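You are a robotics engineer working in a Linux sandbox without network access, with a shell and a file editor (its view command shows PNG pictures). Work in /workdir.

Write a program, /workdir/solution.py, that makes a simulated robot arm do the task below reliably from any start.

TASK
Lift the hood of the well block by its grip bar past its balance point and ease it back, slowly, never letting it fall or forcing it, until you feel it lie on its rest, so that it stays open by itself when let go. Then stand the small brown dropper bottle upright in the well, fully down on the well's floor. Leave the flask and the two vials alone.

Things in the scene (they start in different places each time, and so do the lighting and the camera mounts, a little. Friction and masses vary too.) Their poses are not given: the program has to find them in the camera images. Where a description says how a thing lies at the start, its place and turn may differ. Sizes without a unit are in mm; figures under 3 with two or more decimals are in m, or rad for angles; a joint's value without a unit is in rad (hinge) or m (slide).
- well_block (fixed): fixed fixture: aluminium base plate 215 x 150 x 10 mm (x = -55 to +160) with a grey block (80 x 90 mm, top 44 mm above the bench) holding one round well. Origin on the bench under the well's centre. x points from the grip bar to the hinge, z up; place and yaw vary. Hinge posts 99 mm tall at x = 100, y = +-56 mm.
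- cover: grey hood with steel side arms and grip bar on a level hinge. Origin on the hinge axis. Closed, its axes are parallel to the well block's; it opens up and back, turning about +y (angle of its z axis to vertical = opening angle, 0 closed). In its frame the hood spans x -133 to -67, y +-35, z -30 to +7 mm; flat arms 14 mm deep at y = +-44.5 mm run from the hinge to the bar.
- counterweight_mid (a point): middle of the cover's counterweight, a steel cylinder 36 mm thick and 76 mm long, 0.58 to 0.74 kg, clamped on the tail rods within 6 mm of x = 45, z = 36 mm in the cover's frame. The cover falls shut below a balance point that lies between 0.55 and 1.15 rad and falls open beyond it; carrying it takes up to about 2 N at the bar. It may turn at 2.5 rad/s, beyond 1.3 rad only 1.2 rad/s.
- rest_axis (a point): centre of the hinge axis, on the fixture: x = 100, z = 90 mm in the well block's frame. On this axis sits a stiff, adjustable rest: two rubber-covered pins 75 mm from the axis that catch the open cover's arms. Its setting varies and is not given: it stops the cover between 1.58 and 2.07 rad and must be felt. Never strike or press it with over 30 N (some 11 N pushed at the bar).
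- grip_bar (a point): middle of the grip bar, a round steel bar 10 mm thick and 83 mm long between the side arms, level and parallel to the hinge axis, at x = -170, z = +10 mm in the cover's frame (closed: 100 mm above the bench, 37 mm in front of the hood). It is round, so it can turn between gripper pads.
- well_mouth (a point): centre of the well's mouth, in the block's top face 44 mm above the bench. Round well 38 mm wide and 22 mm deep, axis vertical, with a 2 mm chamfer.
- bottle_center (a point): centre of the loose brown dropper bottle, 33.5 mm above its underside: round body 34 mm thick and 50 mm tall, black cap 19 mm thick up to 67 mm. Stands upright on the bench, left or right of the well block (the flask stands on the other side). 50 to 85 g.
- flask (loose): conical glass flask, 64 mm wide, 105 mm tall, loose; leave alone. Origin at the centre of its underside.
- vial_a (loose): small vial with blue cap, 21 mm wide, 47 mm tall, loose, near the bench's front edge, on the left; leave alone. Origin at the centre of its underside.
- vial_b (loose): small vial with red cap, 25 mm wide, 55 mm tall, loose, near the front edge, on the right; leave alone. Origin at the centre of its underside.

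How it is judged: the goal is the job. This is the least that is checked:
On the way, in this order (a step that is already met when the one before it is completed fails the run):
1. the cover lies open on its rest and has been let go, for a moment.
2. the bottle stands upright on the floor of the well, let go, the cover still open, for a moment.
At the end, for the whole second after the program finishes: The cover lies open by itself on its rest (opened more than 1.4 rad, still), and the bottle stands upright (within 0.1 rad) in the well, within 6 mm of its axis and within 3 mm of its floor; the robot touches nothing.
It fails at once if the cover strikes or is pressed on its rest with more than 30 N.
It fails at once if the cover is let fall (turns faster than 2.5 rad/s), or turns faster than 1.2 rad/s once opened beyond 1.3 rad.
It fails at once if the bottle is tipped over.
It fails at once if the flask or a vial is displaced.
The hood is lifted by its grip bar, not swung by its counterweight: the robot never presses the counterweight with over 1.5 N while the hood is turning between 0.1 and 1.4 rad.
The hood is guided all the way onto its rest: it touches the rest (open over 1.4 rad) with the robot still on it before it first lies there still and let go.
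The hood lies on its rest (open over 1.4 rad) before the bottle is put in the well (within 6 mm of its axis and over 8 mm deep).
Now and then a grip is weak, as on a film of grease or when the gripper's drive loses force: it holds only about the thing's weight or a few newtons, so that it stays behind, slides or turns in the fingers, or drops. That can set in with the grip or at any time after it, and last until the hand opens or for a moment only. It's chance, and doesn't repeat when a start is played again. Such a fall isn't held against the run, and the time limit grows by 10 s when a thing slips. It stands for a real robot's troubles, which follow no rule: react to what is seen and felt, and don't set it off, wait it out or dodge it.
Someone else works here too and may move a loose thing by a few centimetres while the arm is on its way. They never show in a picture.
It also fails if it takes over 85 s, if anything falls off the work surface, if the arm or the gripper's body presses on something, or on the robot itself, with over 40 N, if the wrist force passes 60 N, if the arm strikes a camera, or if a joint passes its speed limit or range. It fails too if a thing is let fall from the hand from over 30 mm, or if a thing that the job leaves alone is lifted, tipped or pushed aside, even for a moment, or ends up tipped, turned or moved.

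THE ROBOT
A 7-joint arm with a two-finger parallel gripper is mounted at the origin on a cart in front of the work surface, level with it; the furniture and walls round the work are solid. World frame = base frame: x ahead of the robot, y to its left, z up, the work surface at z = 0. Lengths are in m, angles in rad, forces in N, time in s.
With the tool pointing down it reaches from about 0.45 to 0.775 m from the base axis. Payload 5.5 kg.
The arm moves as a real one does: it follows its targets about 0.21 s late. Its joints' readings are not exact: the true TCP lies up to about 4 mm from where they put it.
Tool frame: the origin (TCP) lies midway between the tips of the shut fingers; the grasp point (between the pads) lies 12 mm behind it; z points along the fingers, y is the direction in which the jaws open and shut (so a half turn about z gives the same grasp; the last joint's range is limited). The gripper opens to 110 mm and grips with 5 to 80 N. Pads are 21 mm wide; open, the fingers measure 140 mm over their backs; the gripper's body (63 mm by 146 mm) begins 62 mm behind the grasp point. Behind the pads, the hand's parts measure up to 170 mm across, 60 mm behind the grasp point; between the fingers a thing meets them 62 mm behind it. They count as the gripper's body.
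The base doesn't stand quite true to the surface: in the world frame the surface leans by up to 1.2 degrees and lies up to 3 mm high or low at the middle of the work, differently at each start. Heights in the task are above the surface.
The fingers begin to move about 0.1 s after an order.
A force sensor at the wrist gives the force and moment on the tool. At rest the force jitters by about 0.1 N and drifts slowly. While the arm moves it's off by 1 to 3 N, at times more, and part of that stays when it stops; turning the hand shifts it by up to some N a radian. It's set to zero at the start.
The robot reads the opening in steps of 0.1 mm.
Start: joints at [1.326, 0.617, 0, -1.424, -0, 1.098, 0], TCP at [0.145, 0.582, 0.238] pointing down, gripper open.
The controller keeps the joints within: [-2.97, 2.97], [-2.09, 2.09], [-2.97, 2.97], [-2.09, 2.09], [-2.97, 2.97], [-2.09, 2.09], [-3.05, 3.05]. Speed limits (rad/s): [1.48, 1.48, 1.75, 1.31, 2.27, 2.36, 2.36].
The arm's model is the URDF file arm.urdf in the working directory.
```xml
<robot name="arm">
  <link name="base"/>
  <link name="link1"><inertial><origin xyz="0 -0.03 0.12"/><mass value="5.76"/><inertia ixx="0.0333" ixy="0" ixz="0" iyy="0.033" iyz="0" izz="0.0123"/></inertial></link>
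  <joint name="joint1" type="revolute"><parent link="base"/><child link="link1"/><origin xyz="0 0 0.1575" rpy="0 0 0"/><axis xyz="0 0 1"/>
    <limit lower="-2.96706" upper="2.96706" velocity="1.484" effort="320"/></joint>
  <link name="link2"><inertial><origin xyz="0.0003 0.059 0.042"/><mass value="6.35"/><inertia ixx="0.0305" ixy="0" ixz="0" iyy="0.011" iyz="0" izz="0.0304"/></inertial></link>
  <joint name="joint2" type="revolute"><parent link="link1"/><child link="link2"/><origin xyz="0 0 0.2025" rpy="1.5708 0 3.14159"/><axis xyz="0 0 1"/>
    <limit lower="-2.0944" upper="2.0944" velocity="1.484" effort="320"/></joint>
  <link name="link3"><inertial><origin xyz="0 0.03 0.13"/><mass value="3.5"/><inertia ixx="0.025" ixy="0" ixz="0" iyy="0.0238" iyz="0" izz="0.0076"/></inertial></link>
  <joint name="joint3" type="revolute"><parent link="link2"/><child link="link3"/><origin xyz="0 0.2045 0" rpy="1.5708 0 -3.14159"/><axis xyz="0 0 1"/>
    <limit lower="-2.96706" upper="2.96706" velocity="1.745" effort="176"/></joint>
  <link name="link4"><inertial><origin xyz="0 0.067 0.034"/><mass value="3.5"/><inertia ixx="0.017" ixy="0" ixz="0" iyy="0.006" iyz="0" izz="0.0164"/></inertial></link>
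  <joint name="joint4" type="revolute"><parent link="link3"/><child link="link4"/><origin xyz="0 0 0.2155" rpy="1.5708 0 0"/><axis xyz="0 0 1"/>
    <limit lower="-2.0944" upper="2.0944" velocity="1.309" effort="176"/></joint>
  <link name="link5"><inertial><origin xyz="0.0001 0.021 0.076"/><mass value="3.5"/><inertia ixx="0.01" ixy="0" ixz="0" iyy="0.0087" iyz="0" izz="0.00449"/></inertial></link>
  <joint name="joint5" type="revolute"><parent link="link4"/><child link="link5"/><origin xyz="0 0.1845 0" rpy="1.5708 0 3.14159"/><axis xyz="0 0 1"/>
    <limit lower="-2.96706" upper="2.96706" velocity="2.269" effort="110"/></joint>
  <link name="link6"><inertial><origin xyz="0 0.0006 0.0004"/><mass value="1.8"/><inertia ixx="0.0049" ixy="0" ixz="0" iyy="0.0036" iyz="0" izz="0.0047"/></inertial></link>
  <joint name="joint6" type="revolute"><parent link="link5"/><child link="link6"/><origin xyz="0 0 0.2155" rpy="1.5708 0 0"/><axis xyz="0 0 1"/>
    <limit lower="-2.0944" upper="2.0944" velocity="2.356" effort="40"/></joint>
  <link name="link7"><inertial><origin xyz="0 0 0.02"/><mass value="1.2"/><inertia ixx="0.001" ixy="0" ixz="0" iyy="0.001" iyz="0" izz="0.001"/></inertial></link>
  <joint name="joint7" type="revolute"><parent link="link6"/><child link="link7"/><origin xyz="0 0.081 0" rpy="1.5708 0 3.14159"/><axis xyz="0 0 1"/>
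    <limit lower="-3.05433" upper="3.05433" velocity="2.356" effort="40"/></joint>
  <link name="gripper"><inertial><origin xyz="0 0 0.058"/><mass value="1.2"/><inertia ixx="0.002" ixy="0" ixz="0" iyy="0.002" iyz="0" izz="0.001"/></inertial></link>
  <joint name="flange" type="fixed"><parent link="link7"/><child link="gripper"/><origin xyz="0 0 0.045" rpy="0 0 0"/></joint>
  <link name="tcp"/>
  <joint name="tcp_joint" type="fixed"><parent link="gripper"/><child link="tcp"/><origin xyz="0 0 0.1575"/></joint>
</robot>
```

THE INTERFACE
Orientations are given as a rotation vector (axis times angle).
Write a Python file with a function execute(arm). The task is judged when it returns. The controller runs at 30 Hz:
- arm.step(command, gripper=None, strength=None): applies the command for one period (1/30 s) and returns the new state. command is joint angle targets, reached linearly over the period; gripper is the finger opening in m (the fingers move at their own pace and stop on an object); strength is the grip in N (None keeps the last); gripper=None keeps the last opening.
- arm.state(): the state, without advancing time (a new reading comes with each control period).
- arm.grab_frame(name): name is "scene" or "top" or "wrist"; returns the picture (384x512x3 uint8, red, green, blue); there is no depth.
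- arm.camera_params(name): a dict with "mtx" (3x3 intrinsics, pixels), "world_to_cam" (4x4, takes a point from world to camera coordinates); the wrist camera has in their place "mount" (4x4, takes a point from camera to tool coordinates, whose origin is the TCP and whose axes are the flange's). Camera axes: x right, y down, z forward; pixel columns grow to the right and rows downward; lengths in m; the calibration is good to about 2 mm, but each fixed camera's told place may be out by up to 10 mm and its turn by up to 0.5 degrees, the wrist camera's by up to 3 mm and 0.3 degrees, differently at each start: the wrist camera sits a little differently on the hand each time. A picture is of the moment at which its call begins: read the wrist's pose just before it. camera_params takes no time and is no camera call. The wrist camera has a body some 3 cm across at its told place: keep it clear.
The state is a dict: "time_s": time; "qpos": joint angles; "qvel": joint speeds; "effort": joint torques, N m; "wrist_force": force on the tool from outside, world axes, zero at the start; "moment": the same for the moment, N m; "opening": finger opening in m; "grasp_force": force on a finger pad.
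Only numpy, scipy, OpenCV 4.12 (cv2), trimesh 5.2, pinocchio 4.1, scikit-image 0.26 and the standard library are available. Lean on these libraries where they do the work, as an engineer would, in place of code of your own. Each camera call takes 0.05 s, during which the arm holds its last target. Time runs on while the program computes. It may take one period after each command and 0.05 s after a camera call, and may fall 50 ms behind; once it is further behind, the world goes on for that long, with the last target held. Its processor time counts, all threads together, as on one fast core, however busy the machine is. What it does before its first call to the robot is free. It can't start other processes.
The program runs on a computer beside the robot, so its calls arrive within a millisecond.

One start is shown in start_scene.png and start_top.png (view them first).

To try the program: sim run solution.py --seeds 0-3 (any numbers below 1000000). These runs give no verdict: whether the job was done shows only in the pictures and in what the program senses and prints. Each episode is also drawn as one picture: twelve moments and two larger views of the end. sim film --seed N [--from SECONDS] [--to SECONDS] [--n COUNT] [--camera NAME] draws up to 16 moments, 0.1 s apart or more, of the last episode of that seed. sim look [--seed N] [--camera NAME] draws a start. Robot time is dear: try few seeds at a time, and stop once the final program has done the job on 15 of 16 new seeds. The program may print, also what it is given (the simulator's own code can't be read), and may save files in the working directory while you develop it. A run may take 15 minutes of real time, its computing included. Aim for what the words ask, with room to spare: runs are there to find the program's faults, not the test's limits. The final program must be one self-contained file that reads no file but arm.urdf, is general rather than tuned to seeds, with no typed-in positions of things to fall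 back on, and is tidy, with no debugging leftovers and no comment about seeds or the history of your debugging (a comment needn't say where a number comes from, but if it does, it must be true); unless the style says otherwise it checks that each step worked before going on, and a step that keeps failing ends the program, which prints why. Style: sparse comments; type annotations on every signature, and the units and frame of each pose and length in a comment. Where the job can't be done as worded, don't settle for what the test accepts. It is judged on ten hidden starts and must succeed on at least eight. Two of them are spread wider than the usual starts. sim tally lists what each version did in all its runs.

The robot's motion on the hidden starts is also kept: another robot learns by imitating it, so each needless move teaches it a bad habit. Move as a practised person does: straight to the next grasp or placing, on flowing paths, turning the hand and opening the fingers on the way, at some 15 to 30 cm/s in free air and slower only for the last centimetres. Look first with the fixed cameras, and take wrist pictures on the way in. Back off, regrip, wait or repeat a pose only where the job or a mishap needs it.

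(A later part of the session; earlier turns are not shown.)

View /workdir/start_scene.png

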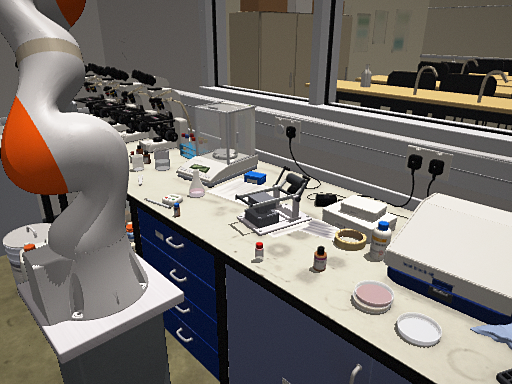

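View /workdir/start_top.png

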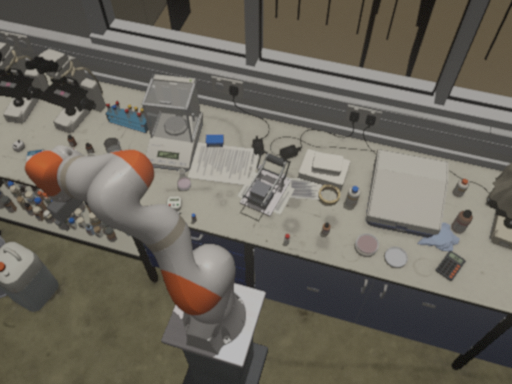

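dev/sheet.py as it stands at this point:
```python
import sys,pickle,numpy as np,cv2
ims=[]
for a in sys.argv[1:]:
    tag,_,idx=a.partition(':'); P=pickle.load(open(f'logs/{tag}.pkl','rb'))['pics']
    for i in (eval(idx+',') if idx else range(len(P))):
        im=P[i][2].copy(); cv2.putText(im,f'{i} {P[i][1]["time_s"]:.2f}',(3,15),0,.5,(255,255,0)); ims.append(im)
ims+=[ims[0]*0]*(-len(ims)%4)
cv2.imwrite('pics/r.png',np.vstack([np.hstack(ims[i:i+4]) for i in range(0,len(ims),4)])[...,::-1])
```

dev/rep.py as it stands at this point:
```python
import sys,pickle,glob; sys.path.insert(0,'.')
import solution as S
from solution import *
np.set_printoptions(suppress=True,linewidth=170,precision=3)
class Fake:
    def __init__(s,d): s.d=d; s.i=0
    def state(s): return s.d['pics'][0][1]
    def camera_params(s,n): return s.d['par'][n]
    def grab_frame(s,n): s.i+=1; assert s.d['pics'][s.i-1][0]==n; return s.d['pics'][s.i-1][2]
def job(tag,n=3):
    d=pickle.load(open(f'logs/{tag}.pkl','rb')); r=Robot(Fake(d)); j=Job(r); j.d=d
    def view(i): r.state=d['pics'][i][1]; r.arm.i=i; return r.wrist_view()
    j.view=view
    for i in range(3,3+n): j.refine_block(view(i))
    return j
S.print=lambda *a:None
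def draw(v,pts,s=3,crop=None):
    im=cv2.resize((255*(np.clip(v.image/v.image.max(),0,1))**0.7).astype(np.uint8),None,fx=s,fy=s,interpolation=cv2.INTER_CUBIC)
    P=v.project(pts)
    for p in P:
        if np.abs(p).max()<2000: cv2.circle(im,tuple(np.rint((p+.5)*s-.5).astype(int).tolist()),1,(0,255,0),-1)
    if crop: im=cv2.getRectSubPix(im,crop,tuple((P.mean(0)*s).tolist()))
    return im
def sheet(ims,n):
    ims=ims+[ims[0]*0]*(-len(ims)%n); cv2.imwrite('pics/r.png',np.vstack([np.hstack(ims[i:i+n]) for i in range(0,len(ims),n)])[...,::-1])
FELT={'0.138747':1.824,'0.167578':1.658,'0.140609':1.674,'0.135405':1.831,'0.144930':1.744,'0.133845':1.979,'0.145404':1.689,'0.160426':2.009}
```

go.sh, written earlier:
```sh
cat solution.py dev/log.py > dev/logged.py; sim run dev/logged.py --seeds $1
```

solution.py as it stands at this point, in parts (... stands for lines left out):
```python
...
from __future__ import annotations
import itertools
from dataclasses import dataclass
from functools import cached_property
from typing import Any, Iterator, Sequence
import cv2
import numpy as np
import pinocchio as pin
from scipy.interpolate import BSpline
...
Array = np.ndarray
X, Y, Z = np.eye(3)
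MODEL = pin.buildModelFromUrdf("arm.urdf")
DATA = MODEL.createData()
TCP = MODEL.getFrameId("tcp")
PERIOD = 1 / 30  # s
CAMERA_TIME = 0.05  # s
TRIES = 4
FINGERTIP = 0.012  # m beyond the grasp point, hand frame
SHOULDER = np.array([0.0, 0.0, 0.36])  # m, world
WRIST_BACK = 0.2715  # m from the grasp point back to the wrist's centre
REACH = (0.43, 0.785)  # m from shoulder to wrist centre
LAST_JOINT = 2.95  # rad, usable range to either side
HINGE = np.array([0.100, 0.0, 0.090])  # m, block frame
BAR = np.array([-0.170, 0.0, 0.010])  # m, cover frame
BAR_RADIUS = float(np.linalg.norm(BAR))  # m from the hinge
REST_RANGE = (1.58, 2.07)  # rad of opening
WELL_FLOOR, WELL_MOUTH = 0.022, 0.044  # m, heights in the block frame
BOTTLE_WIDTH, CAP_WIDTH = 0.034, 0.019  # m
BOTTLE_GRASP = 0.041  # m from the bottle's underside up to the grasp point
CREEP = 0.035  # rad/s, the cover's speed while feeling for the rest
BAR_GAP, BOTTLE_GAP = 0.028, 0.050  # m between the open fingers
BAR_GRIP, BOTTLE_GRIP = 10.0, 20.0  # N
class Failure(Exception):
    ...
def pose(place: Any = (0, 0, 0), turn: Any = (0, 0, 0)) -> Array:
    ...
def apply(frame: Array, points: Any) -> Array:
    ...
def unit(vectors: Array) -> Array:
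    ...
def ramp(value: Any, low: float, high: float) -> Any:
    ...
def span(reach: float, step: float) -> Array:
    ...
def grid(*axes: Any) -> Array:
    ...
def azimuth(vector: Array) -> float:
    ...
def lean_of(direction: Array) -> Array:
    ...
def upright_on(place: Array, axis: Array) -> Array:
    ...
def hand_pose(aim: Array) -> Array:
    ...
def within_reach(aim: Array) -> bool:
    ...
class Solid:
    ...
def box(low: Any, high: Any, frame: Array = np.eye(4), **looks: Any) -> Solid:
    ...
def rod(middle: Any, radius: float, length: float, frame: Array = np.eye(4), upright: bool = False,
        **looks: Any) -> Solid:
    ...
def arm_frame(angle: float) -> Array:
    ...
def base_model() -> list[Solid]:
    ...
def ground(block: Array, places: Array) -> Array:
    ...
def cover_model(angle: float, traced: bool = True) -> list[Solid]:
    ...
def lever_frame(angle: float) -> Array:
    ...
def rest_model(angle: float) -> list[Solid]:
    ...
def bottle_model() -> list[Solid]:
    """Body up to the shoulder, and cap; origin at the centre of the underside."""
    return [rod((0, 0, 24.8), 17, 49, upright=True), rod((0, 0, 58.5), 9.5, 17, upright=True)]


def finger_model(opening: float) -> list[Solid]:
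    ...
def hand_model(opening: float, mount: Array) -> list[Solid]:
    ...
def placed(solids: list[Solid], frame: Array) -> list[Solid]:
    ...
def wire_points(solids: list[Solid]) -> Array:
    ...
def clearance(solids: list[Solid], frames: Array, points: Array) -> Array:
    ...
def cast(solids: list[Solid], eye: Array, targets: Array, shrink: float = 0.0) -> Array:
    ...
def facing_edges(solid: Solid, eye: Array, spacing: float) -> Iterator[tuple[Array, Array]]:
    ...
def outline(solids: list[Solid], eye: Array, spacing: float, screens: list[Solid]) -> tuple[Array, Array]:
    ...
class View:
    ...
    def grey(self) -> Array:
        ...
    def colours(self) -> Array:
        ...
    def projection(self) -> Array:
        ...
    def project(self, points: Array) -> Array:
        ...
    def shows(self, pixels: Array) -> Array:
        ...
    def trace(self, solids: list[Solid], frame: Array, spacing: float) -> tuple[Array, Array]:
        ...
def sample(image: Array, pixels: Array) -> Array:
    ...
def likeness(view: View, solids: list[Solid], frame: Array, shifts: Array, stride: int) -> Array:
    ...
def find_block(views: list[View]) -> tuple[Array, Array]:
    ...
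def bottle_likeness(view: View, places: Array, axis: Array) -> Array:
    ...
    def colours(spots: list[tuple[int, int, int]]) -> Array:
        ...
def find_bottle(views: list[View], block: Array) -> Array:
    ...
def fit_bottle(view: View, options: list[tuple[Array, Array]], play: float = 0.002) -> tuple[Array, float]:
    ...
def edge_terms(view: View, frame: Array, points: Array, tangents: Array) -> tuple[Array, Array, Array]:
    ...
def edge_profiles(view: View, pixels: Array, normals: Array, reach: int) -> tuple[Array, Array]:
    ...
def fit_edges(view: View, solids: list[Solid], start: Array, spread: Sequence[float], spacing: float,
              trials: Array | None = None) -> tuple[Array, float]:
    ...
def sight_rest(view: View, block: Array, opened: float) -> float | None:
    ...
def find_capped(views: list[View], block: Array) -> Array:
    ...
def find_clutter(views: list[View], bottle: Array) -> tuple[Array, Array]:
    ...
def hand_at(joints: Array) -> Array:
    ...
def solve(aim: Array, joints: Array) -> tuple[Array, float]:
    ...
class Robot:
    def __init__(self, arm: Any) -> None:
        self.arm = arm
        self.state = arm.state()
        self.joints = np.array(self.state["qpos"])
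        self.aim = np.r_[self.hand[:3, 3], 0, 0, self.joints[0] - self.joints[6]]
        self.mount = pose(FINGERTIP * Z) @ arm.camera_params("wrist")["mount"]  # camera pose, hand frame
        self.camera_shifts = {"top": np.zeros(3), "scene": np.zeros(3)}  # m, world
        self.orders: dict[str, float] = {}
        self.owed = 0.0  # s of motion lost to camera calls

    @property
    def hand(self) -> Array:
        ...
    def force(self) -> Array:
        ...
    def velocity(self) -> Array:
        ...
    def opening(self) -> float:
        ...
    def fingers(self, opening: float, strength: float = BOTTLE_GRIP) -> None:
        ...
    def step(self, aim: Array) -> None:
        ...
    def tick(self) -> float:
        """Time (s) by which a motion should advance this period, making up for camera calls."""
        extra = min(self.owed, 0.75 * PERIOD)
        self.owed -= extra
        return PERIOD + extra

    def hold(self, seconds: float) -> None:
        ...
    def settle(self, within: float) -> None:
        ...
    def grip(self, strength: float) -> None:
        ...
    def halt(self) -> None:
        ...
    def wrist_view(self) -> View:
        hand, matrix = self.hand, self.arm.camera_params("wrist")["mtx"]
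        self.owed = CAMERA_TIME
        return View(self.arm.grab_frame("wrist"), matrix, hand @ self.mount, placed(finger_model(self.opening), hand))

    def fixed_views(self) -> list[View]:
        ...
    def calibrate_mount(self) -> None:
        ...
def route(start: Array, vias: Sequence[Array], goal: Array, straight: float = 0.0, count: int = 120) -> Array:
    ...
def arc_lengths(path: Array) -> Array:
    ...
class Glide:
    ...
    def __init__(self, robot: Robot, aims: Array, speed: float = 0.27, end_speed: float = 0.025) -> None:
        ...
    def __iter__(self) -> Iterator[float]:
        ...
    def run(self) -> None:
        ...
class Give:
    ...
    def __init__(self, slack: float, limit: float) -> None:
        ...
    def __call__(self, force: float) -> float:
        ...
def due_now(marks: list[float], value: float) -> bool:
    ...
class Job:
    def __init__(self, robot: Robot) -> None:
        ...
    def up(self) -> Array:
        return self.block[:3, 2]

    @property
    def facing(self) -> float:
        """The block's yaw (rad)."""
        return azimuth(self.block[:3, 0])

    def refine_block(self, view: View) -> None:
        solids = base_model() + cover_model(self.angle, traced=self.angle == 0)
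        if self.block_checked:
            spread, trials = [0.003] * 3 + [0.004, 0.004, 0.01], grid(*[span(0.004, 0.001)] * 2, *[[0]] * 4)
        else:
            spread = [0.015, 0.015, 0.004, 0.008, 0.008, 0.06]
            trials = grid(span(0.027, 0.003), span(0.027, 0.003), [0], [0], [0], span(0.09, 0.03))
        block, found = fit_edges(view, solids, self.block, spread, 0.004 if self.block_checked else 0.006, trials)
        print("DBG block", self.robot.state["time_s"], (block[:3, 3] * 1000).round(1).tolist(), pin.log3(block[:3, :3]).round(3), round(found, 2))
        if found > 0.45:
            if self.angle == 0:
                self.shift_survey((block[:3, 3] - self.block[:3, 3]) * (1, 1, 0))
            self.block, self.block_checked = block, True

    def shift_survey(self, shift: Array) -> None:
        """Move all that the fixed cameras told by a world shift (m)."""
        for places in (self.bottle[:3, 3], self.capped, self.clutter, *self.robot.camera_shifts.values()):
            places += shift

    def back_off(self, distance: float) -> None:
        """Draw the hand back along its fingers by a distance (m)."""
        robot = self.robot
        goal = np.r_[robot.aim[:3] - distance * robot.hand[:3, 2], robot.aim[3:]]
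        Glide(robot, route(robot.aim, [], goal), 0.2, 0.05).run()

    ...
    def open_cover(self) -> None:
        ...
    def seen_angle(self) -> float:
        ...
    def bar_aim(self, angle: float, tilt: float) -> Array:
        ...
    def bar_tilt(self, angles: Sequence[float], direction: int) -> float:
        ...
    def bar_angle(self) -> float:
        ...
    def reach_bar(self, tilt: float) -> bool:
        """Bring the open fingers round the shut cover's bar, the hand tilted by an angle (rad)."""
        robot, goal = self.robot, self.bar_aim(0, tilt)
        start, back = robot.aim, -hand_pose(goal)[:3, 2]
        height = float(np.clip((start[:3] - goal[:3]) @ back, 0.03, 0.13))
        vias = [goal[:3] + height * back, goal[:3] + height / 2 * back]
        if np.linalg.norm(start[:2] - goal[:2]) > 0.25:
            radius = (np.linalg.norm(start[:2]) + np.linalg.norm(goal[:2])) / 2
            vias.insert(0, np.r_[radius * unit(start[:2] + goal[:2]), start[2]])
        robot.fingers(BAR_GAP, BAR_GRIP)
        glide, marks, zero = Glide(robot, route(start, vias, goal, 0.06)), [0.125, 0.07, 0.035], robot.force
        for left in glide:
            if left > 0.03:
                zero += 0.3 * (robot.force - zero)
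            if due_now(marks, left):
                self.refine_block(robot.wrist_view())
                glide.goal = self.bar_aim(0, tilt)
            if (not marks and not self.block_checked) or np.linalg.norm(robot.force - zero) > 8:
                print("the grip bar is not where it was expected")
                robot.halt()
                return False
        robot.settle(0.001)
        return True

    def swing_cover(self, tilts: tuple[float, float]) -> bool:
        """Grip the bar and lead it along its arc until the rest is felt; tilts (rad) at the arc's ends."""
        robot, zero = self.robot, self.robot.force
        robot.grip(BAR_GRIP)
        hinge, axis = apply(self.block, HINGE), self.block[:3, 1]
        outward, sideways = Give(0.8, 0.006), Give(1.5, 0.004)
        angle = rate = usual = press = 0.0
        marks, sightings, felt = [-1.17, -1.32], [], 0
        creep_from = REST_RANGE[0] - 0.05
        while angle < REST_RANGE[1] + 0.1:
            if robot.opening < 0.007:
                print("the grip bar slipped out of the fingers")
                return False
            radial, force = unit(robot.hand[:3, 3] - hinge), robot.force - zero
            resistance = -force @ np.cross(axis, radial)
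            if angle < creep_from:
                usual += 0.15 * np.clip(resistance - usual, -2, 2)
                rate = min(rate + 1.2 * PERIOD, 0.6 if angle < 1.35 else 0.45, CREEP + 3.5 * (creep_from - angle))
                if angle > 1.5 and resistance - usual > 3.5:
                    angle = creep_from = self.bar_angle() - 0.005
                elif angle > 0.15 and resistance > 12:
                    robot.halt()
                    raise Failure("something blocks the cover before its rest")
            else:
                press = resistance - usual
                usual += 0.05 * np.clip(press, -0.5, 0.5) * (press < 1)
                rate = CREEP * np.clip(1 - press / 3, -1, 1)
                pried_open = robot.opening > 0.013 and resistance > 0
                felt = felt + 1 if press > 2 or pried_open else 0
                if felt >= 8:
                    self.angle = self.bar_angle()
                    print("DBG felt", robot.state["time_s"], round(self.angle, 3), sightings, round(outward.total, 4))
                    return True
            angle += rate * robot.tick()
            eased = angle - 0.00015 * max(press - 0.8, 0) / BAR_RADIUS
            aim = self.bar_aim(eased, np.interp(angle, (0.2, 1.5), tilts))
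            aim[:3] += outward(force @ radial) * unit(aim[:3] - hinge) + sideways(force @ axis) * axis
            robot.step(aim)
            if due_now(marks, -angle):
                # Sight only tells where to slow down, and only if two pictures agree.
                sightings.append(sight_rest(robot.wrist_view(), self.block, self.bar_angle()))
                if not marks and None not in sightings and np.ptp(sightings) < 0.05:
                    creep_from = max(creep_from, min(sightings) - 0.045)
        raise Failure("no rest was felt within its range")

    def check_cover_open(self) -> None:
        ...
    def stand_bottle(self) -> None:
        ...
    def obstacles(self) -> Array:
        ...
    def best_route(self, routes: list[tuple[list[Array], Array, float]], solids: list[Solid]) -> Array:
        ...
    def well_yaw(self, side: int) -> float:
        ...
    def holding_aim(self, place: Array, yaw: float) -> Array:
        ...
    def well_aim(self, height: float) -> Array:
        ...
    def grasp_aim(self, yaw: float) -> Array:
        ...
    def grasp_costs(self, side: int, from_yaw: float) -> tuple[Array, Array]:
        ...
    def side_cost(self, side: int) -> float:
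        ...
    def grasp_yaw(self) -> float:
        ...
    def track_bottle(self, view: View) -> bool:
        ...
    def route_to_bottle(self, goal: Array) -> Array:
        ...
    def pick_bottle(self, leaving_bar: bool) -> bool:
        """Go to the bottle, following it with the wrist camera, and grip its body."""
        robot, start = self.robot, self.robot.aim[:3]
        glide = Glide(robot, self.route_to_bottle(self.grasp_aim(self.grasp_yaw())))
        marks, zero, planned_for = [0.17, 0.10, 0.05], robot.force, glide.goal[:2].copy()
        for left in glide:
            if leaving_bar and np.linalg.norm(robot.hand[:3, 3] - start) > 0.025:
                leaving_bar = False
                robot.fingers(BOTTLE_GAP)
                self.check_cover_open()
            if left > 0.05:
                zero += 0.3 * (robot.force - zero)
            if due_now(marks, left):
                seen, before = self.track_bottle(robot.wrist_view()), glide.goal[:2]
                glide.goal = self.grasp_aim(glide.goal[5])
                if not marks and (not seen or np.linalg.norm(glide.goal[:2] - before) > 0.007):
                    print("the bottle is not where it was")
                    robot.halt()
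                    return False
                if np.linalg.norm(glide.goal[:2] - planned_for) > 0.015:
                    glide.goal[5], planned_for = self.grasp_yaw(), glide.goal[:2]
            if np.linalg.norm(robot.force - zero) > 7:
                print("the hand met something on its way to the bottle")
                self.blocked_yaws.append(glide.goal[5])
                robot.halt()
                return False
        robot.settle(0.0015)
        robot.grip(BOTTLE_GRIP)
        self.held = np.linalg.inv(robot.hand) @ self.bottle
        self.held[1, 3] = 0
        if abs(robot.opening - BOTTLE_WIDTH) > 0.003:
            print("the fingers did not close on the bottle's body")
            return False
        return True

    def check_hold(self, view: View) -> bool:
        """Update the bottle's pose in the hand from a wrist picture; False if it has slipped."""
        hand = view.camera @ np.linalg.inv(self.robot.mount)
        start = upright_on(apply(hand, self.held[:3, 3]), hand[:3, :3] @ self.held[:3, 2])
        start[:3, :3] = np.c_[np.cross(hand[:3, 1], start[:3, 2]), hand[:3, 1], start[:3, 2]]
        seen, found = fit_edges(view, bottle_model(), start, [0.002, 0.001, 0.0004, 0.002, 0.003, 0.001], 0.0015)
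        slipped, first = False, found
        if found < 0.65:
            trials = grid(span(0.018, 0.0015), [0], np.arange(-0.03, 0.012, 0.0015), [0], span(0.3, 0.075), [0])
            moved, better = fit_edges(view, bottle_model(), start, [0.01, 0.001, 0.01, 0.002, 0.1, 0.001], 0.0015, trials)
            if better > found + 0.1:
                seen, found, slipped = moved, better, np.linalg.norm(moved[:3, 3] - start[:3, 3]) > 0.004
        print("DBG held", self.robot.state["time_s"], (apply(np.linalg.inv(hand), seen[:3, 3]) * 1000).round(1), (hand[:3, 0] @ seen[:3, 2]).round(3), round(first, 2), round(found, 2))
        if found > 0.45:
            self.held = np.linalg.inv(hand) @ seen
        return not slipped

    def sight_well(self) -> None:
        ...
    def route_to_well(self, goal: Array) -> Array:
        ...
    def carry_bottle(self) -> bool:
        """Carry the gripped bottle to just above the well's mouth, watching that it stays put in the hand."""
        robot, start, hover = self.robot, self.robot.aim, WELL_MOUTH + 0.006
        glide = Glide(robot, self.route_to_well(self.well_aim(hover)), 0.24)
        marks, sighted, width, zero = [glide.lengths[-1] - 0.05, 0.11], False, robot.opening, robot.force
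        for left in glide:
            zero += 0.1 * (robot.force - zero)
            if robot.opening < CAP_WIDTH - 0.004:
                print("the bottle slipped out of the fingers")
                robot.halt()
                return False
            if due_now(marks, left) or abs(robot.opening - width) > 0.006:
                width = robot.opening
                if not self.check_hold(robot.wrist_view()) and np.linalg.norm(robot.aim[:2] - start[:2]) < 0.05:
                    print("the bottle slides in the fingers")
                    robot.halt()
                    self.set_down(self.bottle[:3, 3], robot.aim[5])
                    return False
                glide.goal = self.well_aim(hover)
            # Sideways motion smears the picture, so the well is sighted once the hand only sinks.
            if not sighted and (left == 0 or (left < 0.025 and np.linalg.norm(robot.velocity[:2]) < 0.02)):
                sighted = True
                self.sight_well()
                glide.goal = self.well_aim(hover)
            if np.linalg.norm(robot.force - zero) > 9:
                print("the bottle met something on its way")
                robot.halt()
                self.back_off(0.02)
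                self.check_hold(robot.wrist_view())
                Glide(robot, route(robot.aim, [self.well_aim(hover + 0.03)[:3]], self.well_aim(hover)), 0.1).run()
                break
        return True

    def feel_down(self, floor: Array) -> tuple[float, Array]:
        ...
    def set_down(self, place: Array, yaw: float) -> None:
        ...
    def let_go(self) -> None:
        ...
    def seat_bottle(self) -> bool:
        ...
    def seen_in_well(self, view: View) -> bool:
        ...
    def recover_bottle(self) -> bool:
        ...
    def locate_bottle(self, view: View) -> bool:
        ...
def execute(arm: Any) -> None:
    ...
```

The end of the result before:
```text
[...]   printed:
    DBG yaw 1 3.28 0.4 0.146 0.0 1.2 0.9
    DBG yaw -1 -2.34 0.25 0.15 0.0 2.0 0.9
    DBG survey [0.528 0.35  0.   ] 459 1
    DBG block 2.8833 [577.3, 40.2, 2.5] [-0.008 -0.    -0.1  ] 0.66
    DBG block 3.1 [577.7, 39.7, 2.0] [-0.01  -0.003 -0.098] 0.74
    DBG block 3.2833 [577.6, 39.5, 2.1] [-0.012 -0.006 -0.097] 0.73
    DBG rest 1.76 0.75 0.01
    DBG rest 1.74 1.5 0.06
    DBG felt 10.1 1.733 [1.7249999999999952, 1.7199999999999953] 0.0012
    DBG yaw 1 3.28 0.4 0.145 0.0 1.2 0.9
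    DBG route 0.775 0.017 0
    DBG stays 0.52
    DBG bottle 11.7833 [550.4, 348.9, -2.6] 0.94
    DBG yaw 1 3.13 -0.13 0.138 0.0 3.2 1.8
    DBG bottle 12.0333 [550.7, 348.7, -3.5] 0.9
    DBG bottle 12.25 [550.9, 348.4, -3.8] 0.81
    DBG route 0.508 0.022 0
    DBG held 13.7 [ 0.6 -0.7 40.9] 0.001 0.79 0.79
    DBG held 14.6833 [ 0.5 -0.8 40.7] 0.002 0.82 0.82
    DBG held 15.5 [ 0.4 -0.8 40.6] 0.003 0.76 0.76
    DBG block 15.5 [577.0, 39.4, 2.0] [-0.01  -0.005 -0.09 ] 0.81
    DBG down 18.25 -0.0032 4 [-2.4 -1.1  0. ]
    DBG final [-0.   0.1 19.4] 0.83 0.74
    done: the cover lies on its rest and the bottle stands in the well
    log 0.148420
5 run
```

```bash
cd /workdir; python dev/sheet.py 0.134040:3,5,6,7,9,11,12,14 0.123992:6,7 0.122940:13,14; python dev/plot.py 0.134040; cat > dev/t9.py <<'E'
from rep import *
import os
for f in sorted(glob.glob('logs/0.*.pkl'),key=os.path.getmtime)[-8:]:
    tag=f[5:-4]; j=job(tag,0); P=[];V=[]
    for i in (3,4,5):
        j.refine_block(j.view(i)); P.append(j.block[:3,3].copy()); V.append(j.robot.velocity)
    j.angle=1.8; n=len(j.d['pics']); v=j.view(n-2); v.screens+=placed(bottle_model(),j.robot.hand@pose((0,0,.04),X*np.pi)); j.refine_block(v); j.refine_block(v)
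    P=np.array(P)-j.block[:3,3]; V=np.array(V)-j.robot.velocity
    print(tag,(P*1000).round(1).tolist(),V.round(2).tolist(),'lag',((P*V).sum()/(V*V).sum()).round(4))
    v=j.view(n-1); v.screens+=placed(base_model(),j.block)
    for rb,rc,top in((17,9.5,67),(16.85,9.4,67),(16.85,9.3,66.7)):
        m=[rod((0,0,24.8),rb,49,upright=True),rod((0,0,(50+top)/2),rc,top-50,upright=True)]
        G,q=fit_edges(v,m,j.block@pose(.021*Z),[.005]*3+[.002]*3,.001); print('    ',(apply(np.linalg.inv(j.block),G[:3,3])*1000).round(1),round(q,2),end='')
    print()
E
OMP_NUM_THREADS=1 python dev/t9.py
```

View /workdir/pics/r.png

View /workdir/pics/p.png

```text
0.141462 [[0.2, 1.1, 0.1], [-0.2, 1.1, 1.0], [-0.1, 0.5, 0.7]] [[0.08, -0.23, -0.01], [0.05, -0.21, -0.09], [0.01, -0.08, -0.13]] lag -0.0051
     [ 0.6  0.9 18.2] 0.71     [-0.1  0.8 19.4] 0.7     [-0.9  0.5 21.1] 0.71
0.122940 [[0.3, 1.4, 0.4], [0.6, 0.9, -0.1], [0.7, 0.2, -0.5]] [[0.11, -0.22, -0.02], [0.09, -0.18, -0.08], [0.05, -0.07, -0.12]] lag -0.0025
     [ 0.1  0.5 18.3] 0.86     [-0.6  0.4 19.7] 0.85     [-1.2  0.4 20.8] 0.84
0.129730 [[1.4, 0.1, 0.3], [1.2, -0.1, 0.0], [0.9, -0.1, -0.4]] [[0.04, -0.24, -0.01], [0.04, -0.22, -0.09], [0.01, -0.1, -0.13]] lag 0.0011
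     [ 0.2  0.  19.2] 0.88     [-0.6 -0.1 20.5] 0.86     [-1.2 -0.2 21.7] 0.89
0.136723 [[1.2, 1.3, -0.0], [1.2, 1.0, -0.0], [1.2, 0.5, -0.2]] [[0.12, -0.22, -0.01], [0.07, -0.19, -0.09], [0.02, -0.07, -0.13]] lag -0.0017
     [ 0.3  0.9 19.3] 0.83     [-0.3  0.7 20.5] 0.83     [-1.1  0.5 21.8] 0.83
0.145404 [[1.8, -2.5, -0.5], [2.5, -0.9, -1.7], [0.8, -0.3, 0.0]] [[0.08, -0.26, -0.02], [0.1, -0.11, -0.06], [0.03, -0.04, -0.1]] lag 0.0116
     [ 0.2  0.3 19.5] 0.89     [-0.5  0.1 20.8] 0.88     [-1.1  0.  21.8] 0.87
0.123992 [[0.4, 1.3, -0.1], [0.5, 0.8, -0.0], [0.5, 0.4, 0.0]] [[0.08, -0.27, -0.01], [0.06, -0.22, -0.08], [0.03, -0.1, -0.12]] lag -0.003
     [ 1.2  0.2 17.8] 0.73     [ 0.5  0.3 19. ] 0.74     [-0.3  0.4 20.5] 0.71
0.134040 [[0.5, -4.7, -2.2], [0.5, -3.9, -2.4], [0.0, -1.6, -1.3]] [[0.07, -0.27, -0.01], [0.08, -0.23, -0.11], [0.04, -0.11, -0.14]] lag 0.0161
     [ 0.9 -0.7 19.3] 0.75     [ 0.3 -0.8 20.5] 0.74     [-0.6 -1.  22.3] 0.77
0.148420 [[0.4, 0.8, 0.5], [0.7, 0.3, 0.0], [0.7, 0.1, 0.0]] [[0.08, -0.23, -0.02], [0.07, -0.18, -0.09], [0.04, -0.06, -0.13]] lag -0.0013
     [ 0.2  0.5 18.3] 0.81     [-0.5  0.4 19.6] 0.81     [-1.1  0.2 20.8] 0.8
```

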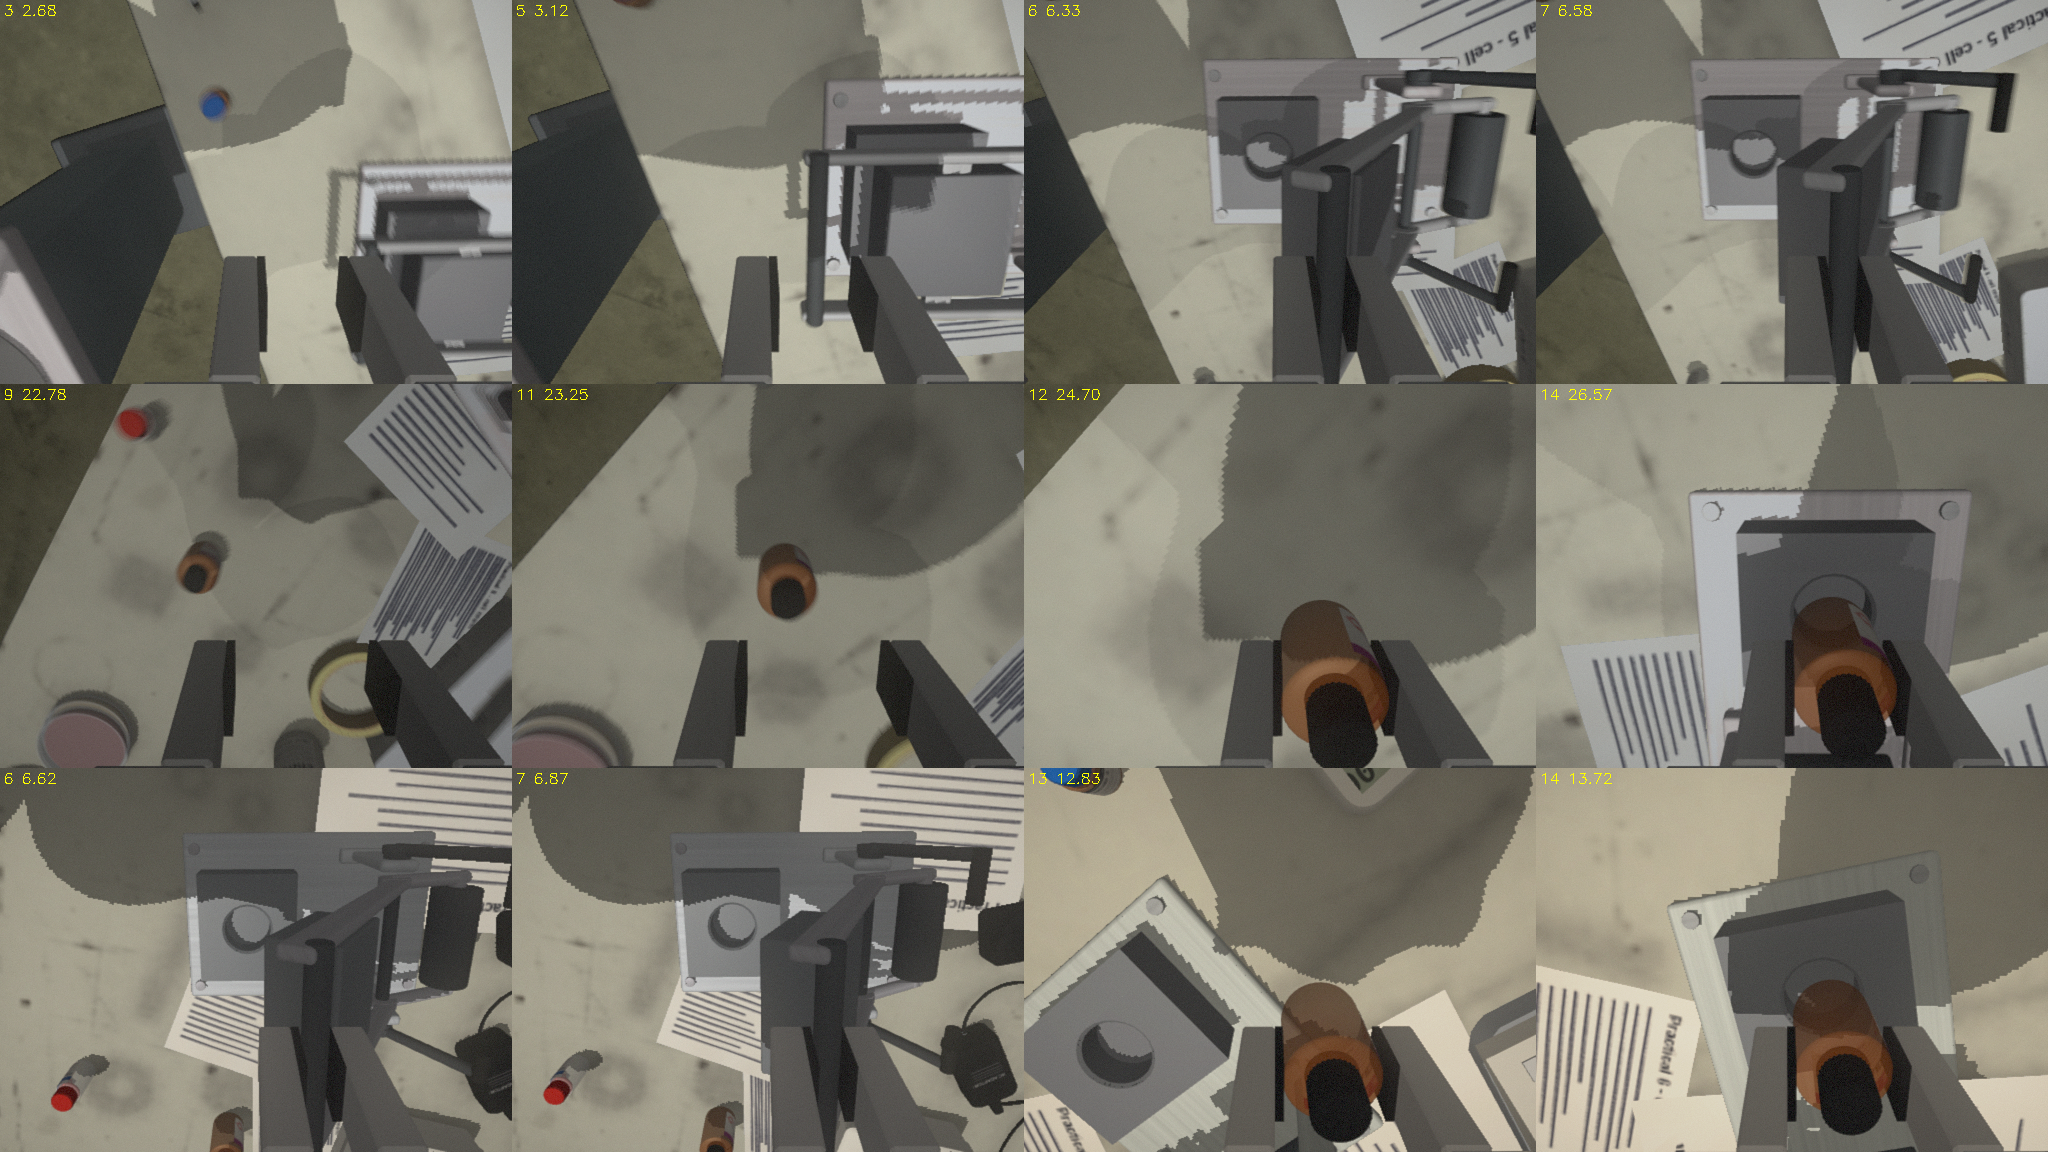

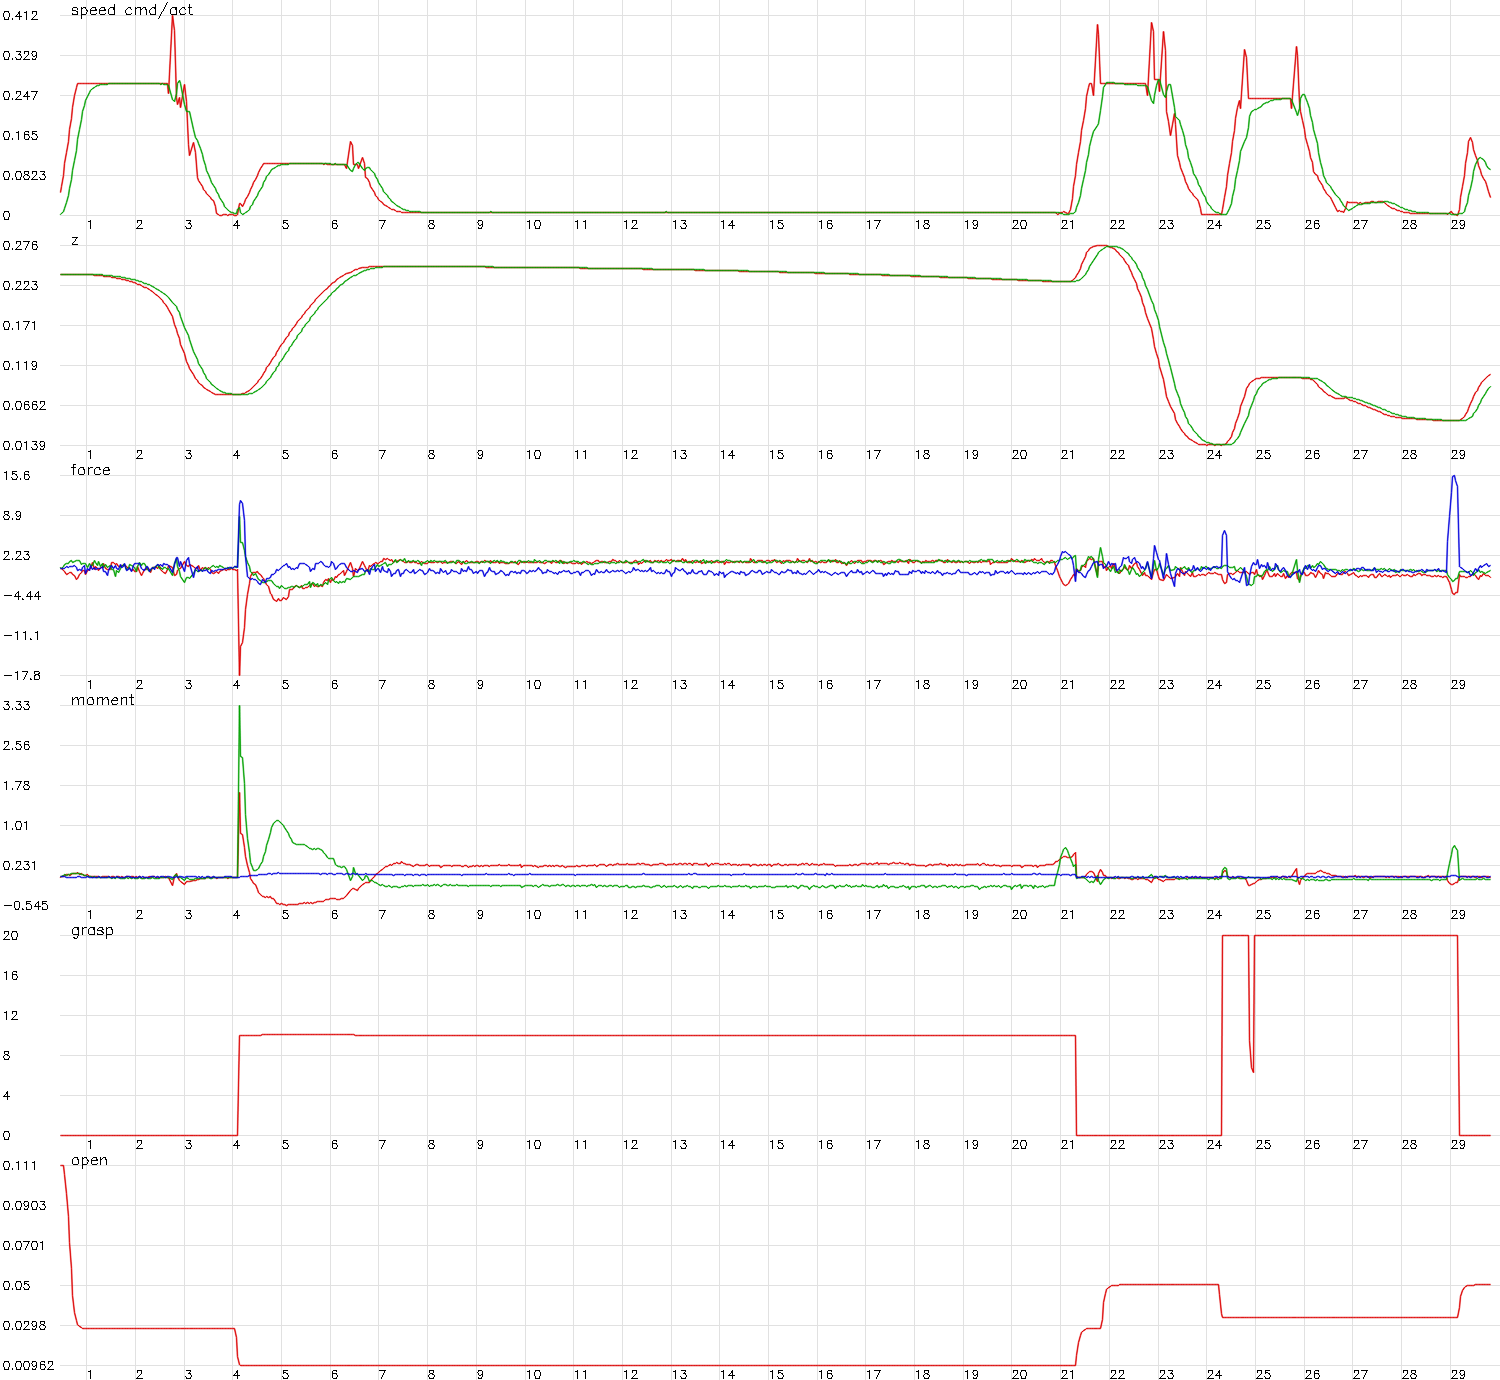

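```bash
cd /workdir; python - <<'E'
s=open('solution.py').read()
def R(a,b):
    global s
    assert s.count(a)==1,a; s=s.replace(a,b)
def B(a,b,new):
    global s
    i=s.index(a); j=s.index(b,i); s=s[:i]+new+s[j:]
R("rod((0, 0, 24.8), 17, 49, upright=True), rod((0, 0, 58.5), 9.5, 17, upright=True)","rod((0, 0, 24.8), 16.85, 49, upright=True), rod((0, 0, 58.4), 9.35, 16.8, upright=True)")
R('''"""Body up to the shoulder, and cap; origin''','''"""Body and cap as their edges show in pictures; origin''')
R('''        self.owed = 0.0  # s of motion lost to camera calls
''','''        self.owed = 0.0  # s of motion lost to camera calls
        self.picture_lag = 0.0  # s by which a smeared wrist picture trails the arm
''')
R('''        hand, matrix = self.hand, self.arm.camera_params("wrist")["mtx"]
''','''        hand = hand_at(np.array(self.state["qpos"]) - self.picture_lag * np.array(self.state["qvel"]))
        matrix = self.arm.camera_params("wrist")["mtx"]
''')
R("0.75 * PERIOD)","0.5 * PERIOD)")
R("def refine_block(self, view: View) -> None:","def refine_block(self, view: View) -> bool:")
R('''            self.block, self.block_checked = block, True
''','''            self.block, self.block_checked = block, True
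        return found > 0.45

    def learn_picture_lag(self, sightings: Array) -> None:
        """Find the lag from how the fixed block seemed to shift; rows are its place (m) and the hand's velocity."""
        changes = sightings - sightings.mean(0)
        places, velocities = changes[:, :3], changes[:, 3:]
        lag = float(np.clip((places * velocities).sum() / ((velocities ** 2).sum() + 0.001), 0, 0.03))
        if lag > 0.003:
            self.robot.picture_lag = lag
            self.block[:3, 3] -= lag * sightings[-1, 3:]
        print("DBG lag", round(lag, 4))
''')
R("[0.125, 0.07, 0.035], robot.force\n","[0.125, 0.06, 0.012], robot.force\n        sightings = []\n")
R('''                self.refine_block(robot.wrist_view())
                glide.goal = self.bar_aim(0, tilt)
            if (not marks and not self.block_checked) or''','''                if self.refine_block(robot.wrist_view()):
                    sightings.append(np.r_[self.block[:3, 3], robot.velocity])
                if not marks and len(sightings) > 1 and not robot.picture_lag:
                    self.learn_picture_lag(np.array(sightings))
                glide.goal = self.bar_aim(0, tilt)
            if (len(marks) < 2 and not self.block_checked) or''')
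R("[-1.17, -1.32]","[-1.3, -1.42]")
R("0.6 if angle < 1.35 else 0.45, CREEP","np.interp(angle, (1.1, 1.4), (0.6, 0.42)), CREEP")
R("creep_from = max(creep_from, min(sightings) - 0.045)","margin = np.interp(min(sightings), REST_RANGE, (0.035, 0.07))\n                    creep_from = max(creep_from, min(*sightings, REST_RANGE[1]) - margin)")
R("[0.002, 0.001, 0.0004, 0.002, 0.003, 0.001]","[0.002, 0.001, 0.0008, 0.002, 0.003, 0.001]")
R('''                if not marks and (not seen or np.linalg.norm(glide.goal[:2] - before) > 0.007):''','''                if (len(marks) < 2 and not seen) or (not marks and np.linalg.norm(glide.goal[:2] - before) > 0.007):''')
R('''                    self.set_down(self.bottle[:3, 3], robot.aim[5])''','''                    self.bottle[2, 3] = max(self.bottle[2, 3], apply(hand_pose(start), self.held[:3, 3])[2])
                    self.set_down(self.bottle[:3, 3], robot.aim[5])''')
R("np.linalg.norm(moved[:3, 3] - start[:3, 3]) > 0.004","np.linalg.norm(moved[:3, 3] - start[:3, 3]) > 0.005")
open('solution.py','w').write(s)
E
python - <<'E'
import glob,pickle,numpy as np
for f in sorted(glob.glob('logs/0.*.pkl')):
    R=pickle.load(open(f,'rb'))['rows']; t=np.array([r[2]['time_s'] for r in R]); g=np.array([r[2]['grasp_force'] for r in R]); c=np.array([r[1]==0 for r in R])
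    m=np.maximum.accumulate
    bad=[(round(t[i],2),round(g[i],1)) for i in range(9,len(t)) if c[i-9:i+1].all() and g[i]<9]
    if bad: print(f,bad)
E
sh dev/go.sh 15,11,14,17,18,19 | grep -v -e drawn -e "DBG yaw" -e "DBG route"
```

```text
logs/0.122940.pkl [(np.float64(12.8), np.float64(7.1)), (np.float64(12.83), np.float64(5.9))]
logs/0.134040.pkl [(np.float64(24.92), np.float64(6.8)), (np.float64(24.95), np.float64(6.2))]
seed 15: ran (20.57 s, 0.17 s of it while the program computed)
  peaks (forces smoothed over 0.04 s; joint_speed as a share of its limit): {'wrist_N': 14.33, 'joint_speed': 0.57}
  printed:
    DBG survey [ 0.451 -0.273  0.   ] 364 1
    DBG block 2.5833 [519.9, 42.1, -5.6] [-0.004  0.001 -0.284] 0.57
    DBG block 2.8667 [519.7, 43.3, -5.3] [-0.002  0.002 -0.283] 0.62
    DBG block 3.2833 [519.1, 46.2, -3.7] [ 0.    -0.004 -0.277] 0.71
    DBG lag 0.0136
    DBG rest 2.005 1.64 0.05
    DBG rest 2.0 1.68 0.0
    DBG felt 10.9 1.996 [1.9949999999999894, 1.9899999999999896] 0.0011
    DBG stays 0.53
    DBG bottle 12.4833 [469.8, -272.0, -6.1] 0.73
    DBG bottle 12.7333 [470.2, -272.7, -8.5] 0.79
    DBG bottle 12.95 [469.6, -272.7, -10.2] 0.77
    DBG held 14.3667 [ 0.  -0.5 40.1] 0.0 0.81 0.81
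    DBG held 15.4167 [-0.1 -0.5 39.9] 0.0 0.84 0.84
    DBG held 16.2 [-0.1 -0.4 39.8] -0.0 0.79 0.79
    DBG block 16.2 [519.4, 46.4, -2.7] [ 0.001 -0.005 -0.275] 0.82
    DBG down 18.45 -0.0012 4 [-2.3 -1.3 -0. ]
    DBG final [-0.4 -1.2 20.7] 0.74 0.81
    done: the cover lies on its rest and the bottle stands in the well
    log 0.134040
seed 11: ran (20.61 s, 0.24 s of it while the program computed)
  peaks (forces smoothed over 0.04 s; joint_speed as a share of its limit): {'wrist_N': 16.16, 'joint_speed': 0.62}
  printed:
    DBG survey [ 0.563 -0.385  0.   ] 447 1
    DBG block 2.425 [498.8, 105.4, -6.1] [ 0.005 -0.012 -0.277] 0.67
    DBG block 2.8417 [499.0, 107.4, -6.7] [-0.004 -0.015 -0.286] 0.71
    DBG block 3.2583 [497.4, 107.9, -5.5] [-0.01  -0.018 -0.285] 0.71
    DBG lag 0.0107
    DBG rest 1.695 1.88 0.0
    DBG rest 1.695 1.21 0.04
    DBG felt 9.675 1.697 [1.684999999999996, 1.689999999999996] 0.0009
    DBG stays 0.48
    DBG bottle 11.5583 [584.8, -384.4, 1.1] 0.89
    DBG bottle 11.8083 [584.8, -386.0, -2.0] 0.95
    DBG bottle 12.025 [585.1, -386.4, -4.6] 0.8
    DBG held 13.475 [-0.8 -0.5 39.2] 0.001 0.73 0.73
    DBG held 15.325 [-1.1 -0.5 38.7] 0.002 0.81 0.81
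    DBG held 16.1417 [-1.2 -0.5 38.6] 0.003 0.83 0.83
    DBG block 16.1417 [496.9, 107.9, -4.3] [-0.01  -0.017 -0.281] 0.87
    DBG down 18.4917 -0.0018 4 [-2.5 -1.6 -0. ]
    DBG final [-0.2  0.1 20.2] 0.88 0.9
    done: the cover lies on its rest and the bottle stands in the well
    log 0.145404
seed 14: ran (20.31 s, 0.11 s of it while the program computed)
  peaks (forces smoothed over 0.04 s; joint_speed as a share of its limit): {'wrist_N': 13.73, 'joint_speed': 0.49}
  printed:
    DBG survey [ 0.598 -0.182  0.   ] 465 1
    DBG block 2.7583 [569.7, 30.8, -0.5] [-0.004 -0.011  0.209] 0.77
    DBG block 3.1083 [569.6, 30.3, -0.2] [-0.009 -0.015  0.211] 0.71
    DBG block 3.4917 [569.9, 29.5, -0.9] [-0.013 -0.017  0.212] 0.66
    DBG lag 0.0
    DBG rest 2.02 1.06 0.01
    DBG rest 2.005 1.1 0.0
    DBG felt 11.375 1.99 [1.9749999999999899, 1.9749999999999899] 0.0012
    DBG stays 0.42
    DBG bottle 12.7583 [596.2, -203.2, 1.7] 0.89
    DBG bottle 13.0417 [595.9, -203.4, 2.0] 0.92
    DBG bottle 13.2583 [595.8, -203.7, 2.2] 0.9
    DBG held 14.675 [ 0.5 -0.3 42.1] -0.001 0.84 0.84
    DBG held 15.325 [ 0.8 -0.4 42.4] -0.002 0.83 0.83
    DBG held 16.1083 [ 0.7 -0.4 42.4] -0.001 0.84 0.84
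    DBG block 16.1083 [569.4, 29.6, -0.5] [-0.014 -0.016  0.215] 0.78
    DBG down 18.1917 -0.0006 4 [-2.7 -1.3 -0. ]
    DBG final [ 0.2 -0.1 21. ] 0.64 0.78
    done: the cover lies on its rest and the bottle stands in the well
    log 0.123992
seed 17: ran (20.64 s, 0.28 s of it while the program computed)
  peaks (forces smoothed over 0.04 s; joint_speed as a share of its limit): {'wrist_N': 14.7, 'joint_speed': 0.49}
  printed:
    DBG survey [ 0.577 -0.357  0.   ] 367 1
    DBG block 2.8917 [502.8, -15.0, 1.2] [ 0.008 -0.006 -0.085] 0.75
    DBG block 3.2083 [503.4, -15.8, 0.3] [ 0.007 -0.011 -0.088] 0.74
    DBG block 3.625 [503.0, -16.2, 1.2] [ 0.006 -0.012 -0.084] 0.68
    DBG lag 0.0
    DBG rest 1.82 1.91 0.0
    DBG rest 1.815 1.94 0.0
    DBG felt 10.7417 1.808 [1.7949999999999937, 1.7899999999999938] 0.0009
    DBG stays 0.55
    DBG bottle 12.2917 [588.4, -363.8, -1.9] 0.94
    DBG bottle 12.5417 [588.1, -364.6, -3.6] 0.96
    DBG bottle 12.7583 [588.0, -365.0, -4.8] 0.95
    DBG held 14.2083 [ 0.2 -0.4 41.4] -0.0 0.77 0.77
    DBG held 15.3917 [ 0.5 -0.6 41.9] 0.001 0.88 0.88
    DBG held 16.2083 [ 0.4 -0.7 41.8] 0.002 0.77 0.77
    DBG block 16.2083 [502.6, -16.3, 0.4] [ 0.007 -0.011 -0.08 ] 0.82
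    DBG down 18.525 -0.0013 4 [-2.6 -1.1 -0. ]
    DBG final [-0.2 -0.6 20.5] 0.9 0.84
    done: the cover lies on its rest and the bottle stands in the well
    log 0.121860
seed 18: ran (19.87 s, 0.17 s of it while the program computed)
  peaks (forces smoothed over 0.04 s; joint_speed as a share of its limit): {'wrist_N': 16.85, 'joint_speed': 0.58}; upsets: ['bottle was moved 35 mm at 11.6 s']
  printed:
    DBG survey [ 0.521 -0.28   0.   ] 393 1
    DBG block 2.3917 [489.9, 97.9, -0.2] [ 0.012 -0.011 -0.255] 0.59
    DBG block 2.6417 [490.1, 98.2, -0.4] [ 0.009 -0.018 -0.255] 0.66
    DBG block 3.0583 [489.9, 98.5, 0.2] [ 0.004 -0.021 -0.256] 0.66
    DBG lag 0.0023
    DBG rest 1.91 2.97 0.03
    DBG rest 1.9 3.14 0.0
    DBG felt 9.875 1.876 [1.8899999999999917, 1.879999999999992] 0.0013
    DBG stays 0.56
    DBG bottle 11.4917 [521.1, -288.9, -1.1] 0.88
    DBG bottle 11.7417 [552.0, -272.5, -2.6] 0.84
    DBG bottle 12.1917 [552.2, -271.2, -1.2] 0.9
    DBG held 13.6417 [-0.2 -0.5 40.5] -0.0 0.88 0.88
    DBG held 14.8917 [ 0.1 -0.7 40.7] -0.001 0.89 0.89
    DBG held 15.675 [-0.  -0.7 40.6] -0.0 0.88 0.88
    DBG block 15.675 [489.8, 98.2, -0.3] [ 0.005 -0.021 -0.252] 0.72
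    DBG down 17.7583 -0.0005 4 [-3.1 -1.8 -0.1]
    DBG final [-0.1  1.4 21.2] 0.76 0.85
    done: the cover lies on its rest and the bottle stands in the well
    log 0.129435
seed 19: ran (18.6 s, 0.17 s of it while the program computed)
  peaks (forces smoothed over 0.04 s; joint_speed as a share of its limit): {'wrist_N': 33.86, 'joint_speed': 0.56}
  printed:
    DBG survey [ 0.465 -0.266  0.   ] 363 1
    DBG block 2.3167 [522.0, 128.3, -1.6] [ 0.002 -0.007 -0.283] 0.58
    DBG block 2.6333 [522.4, 128.8, -2.1] [ 0.003 -0.01  -0.273] 0.67
    DBG block 3.0167 [521.4, 130.4, 0.2] [ 0.004 -0.013 -0.268] 0.74
    DBG lag 0.0087
    DBG rest 1.64 1.59 0.01
    DBG rest 1.64 0.58 0.03
    DBG felt 9.2 1.643 [1.6349999999999971, 1.6299999999999972] 0.0009
    DBG stays 0.43
    DBG bottle 10.9833 [476.5, -271.8, -1.6] 0.78
    DBG bottle 11.2333 [476.8, -274.2, -5.6] 0.74
    DBG bottle 11.45 [476.9, -274.2, -7.0] 0.86
    DBG held 12.8667 [ 0.8 -0.6 39.9] 0.001 0.89 0.89
    DBG held 14.25 [ 0.7 -0.6 39.6] 0.001 0.89 0.89
    DBG held 15.0667 [ 0.4 -0.5 41. ] 0.0 0.81 0.81
    DBG block 15.0667 [520.8, 130.1, 0.5] [ 0.003 -0.013 -0.266] 0.83
    DBG down 16.4833 0.0033 4 [-7.1 -7.7 -0.1]
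    DBG final [ 0.6 -0.  19.5] 0.76 0.74
    done: the cover lies on its rest and the bottle stands in the well
    log 0.129371
6 run
```

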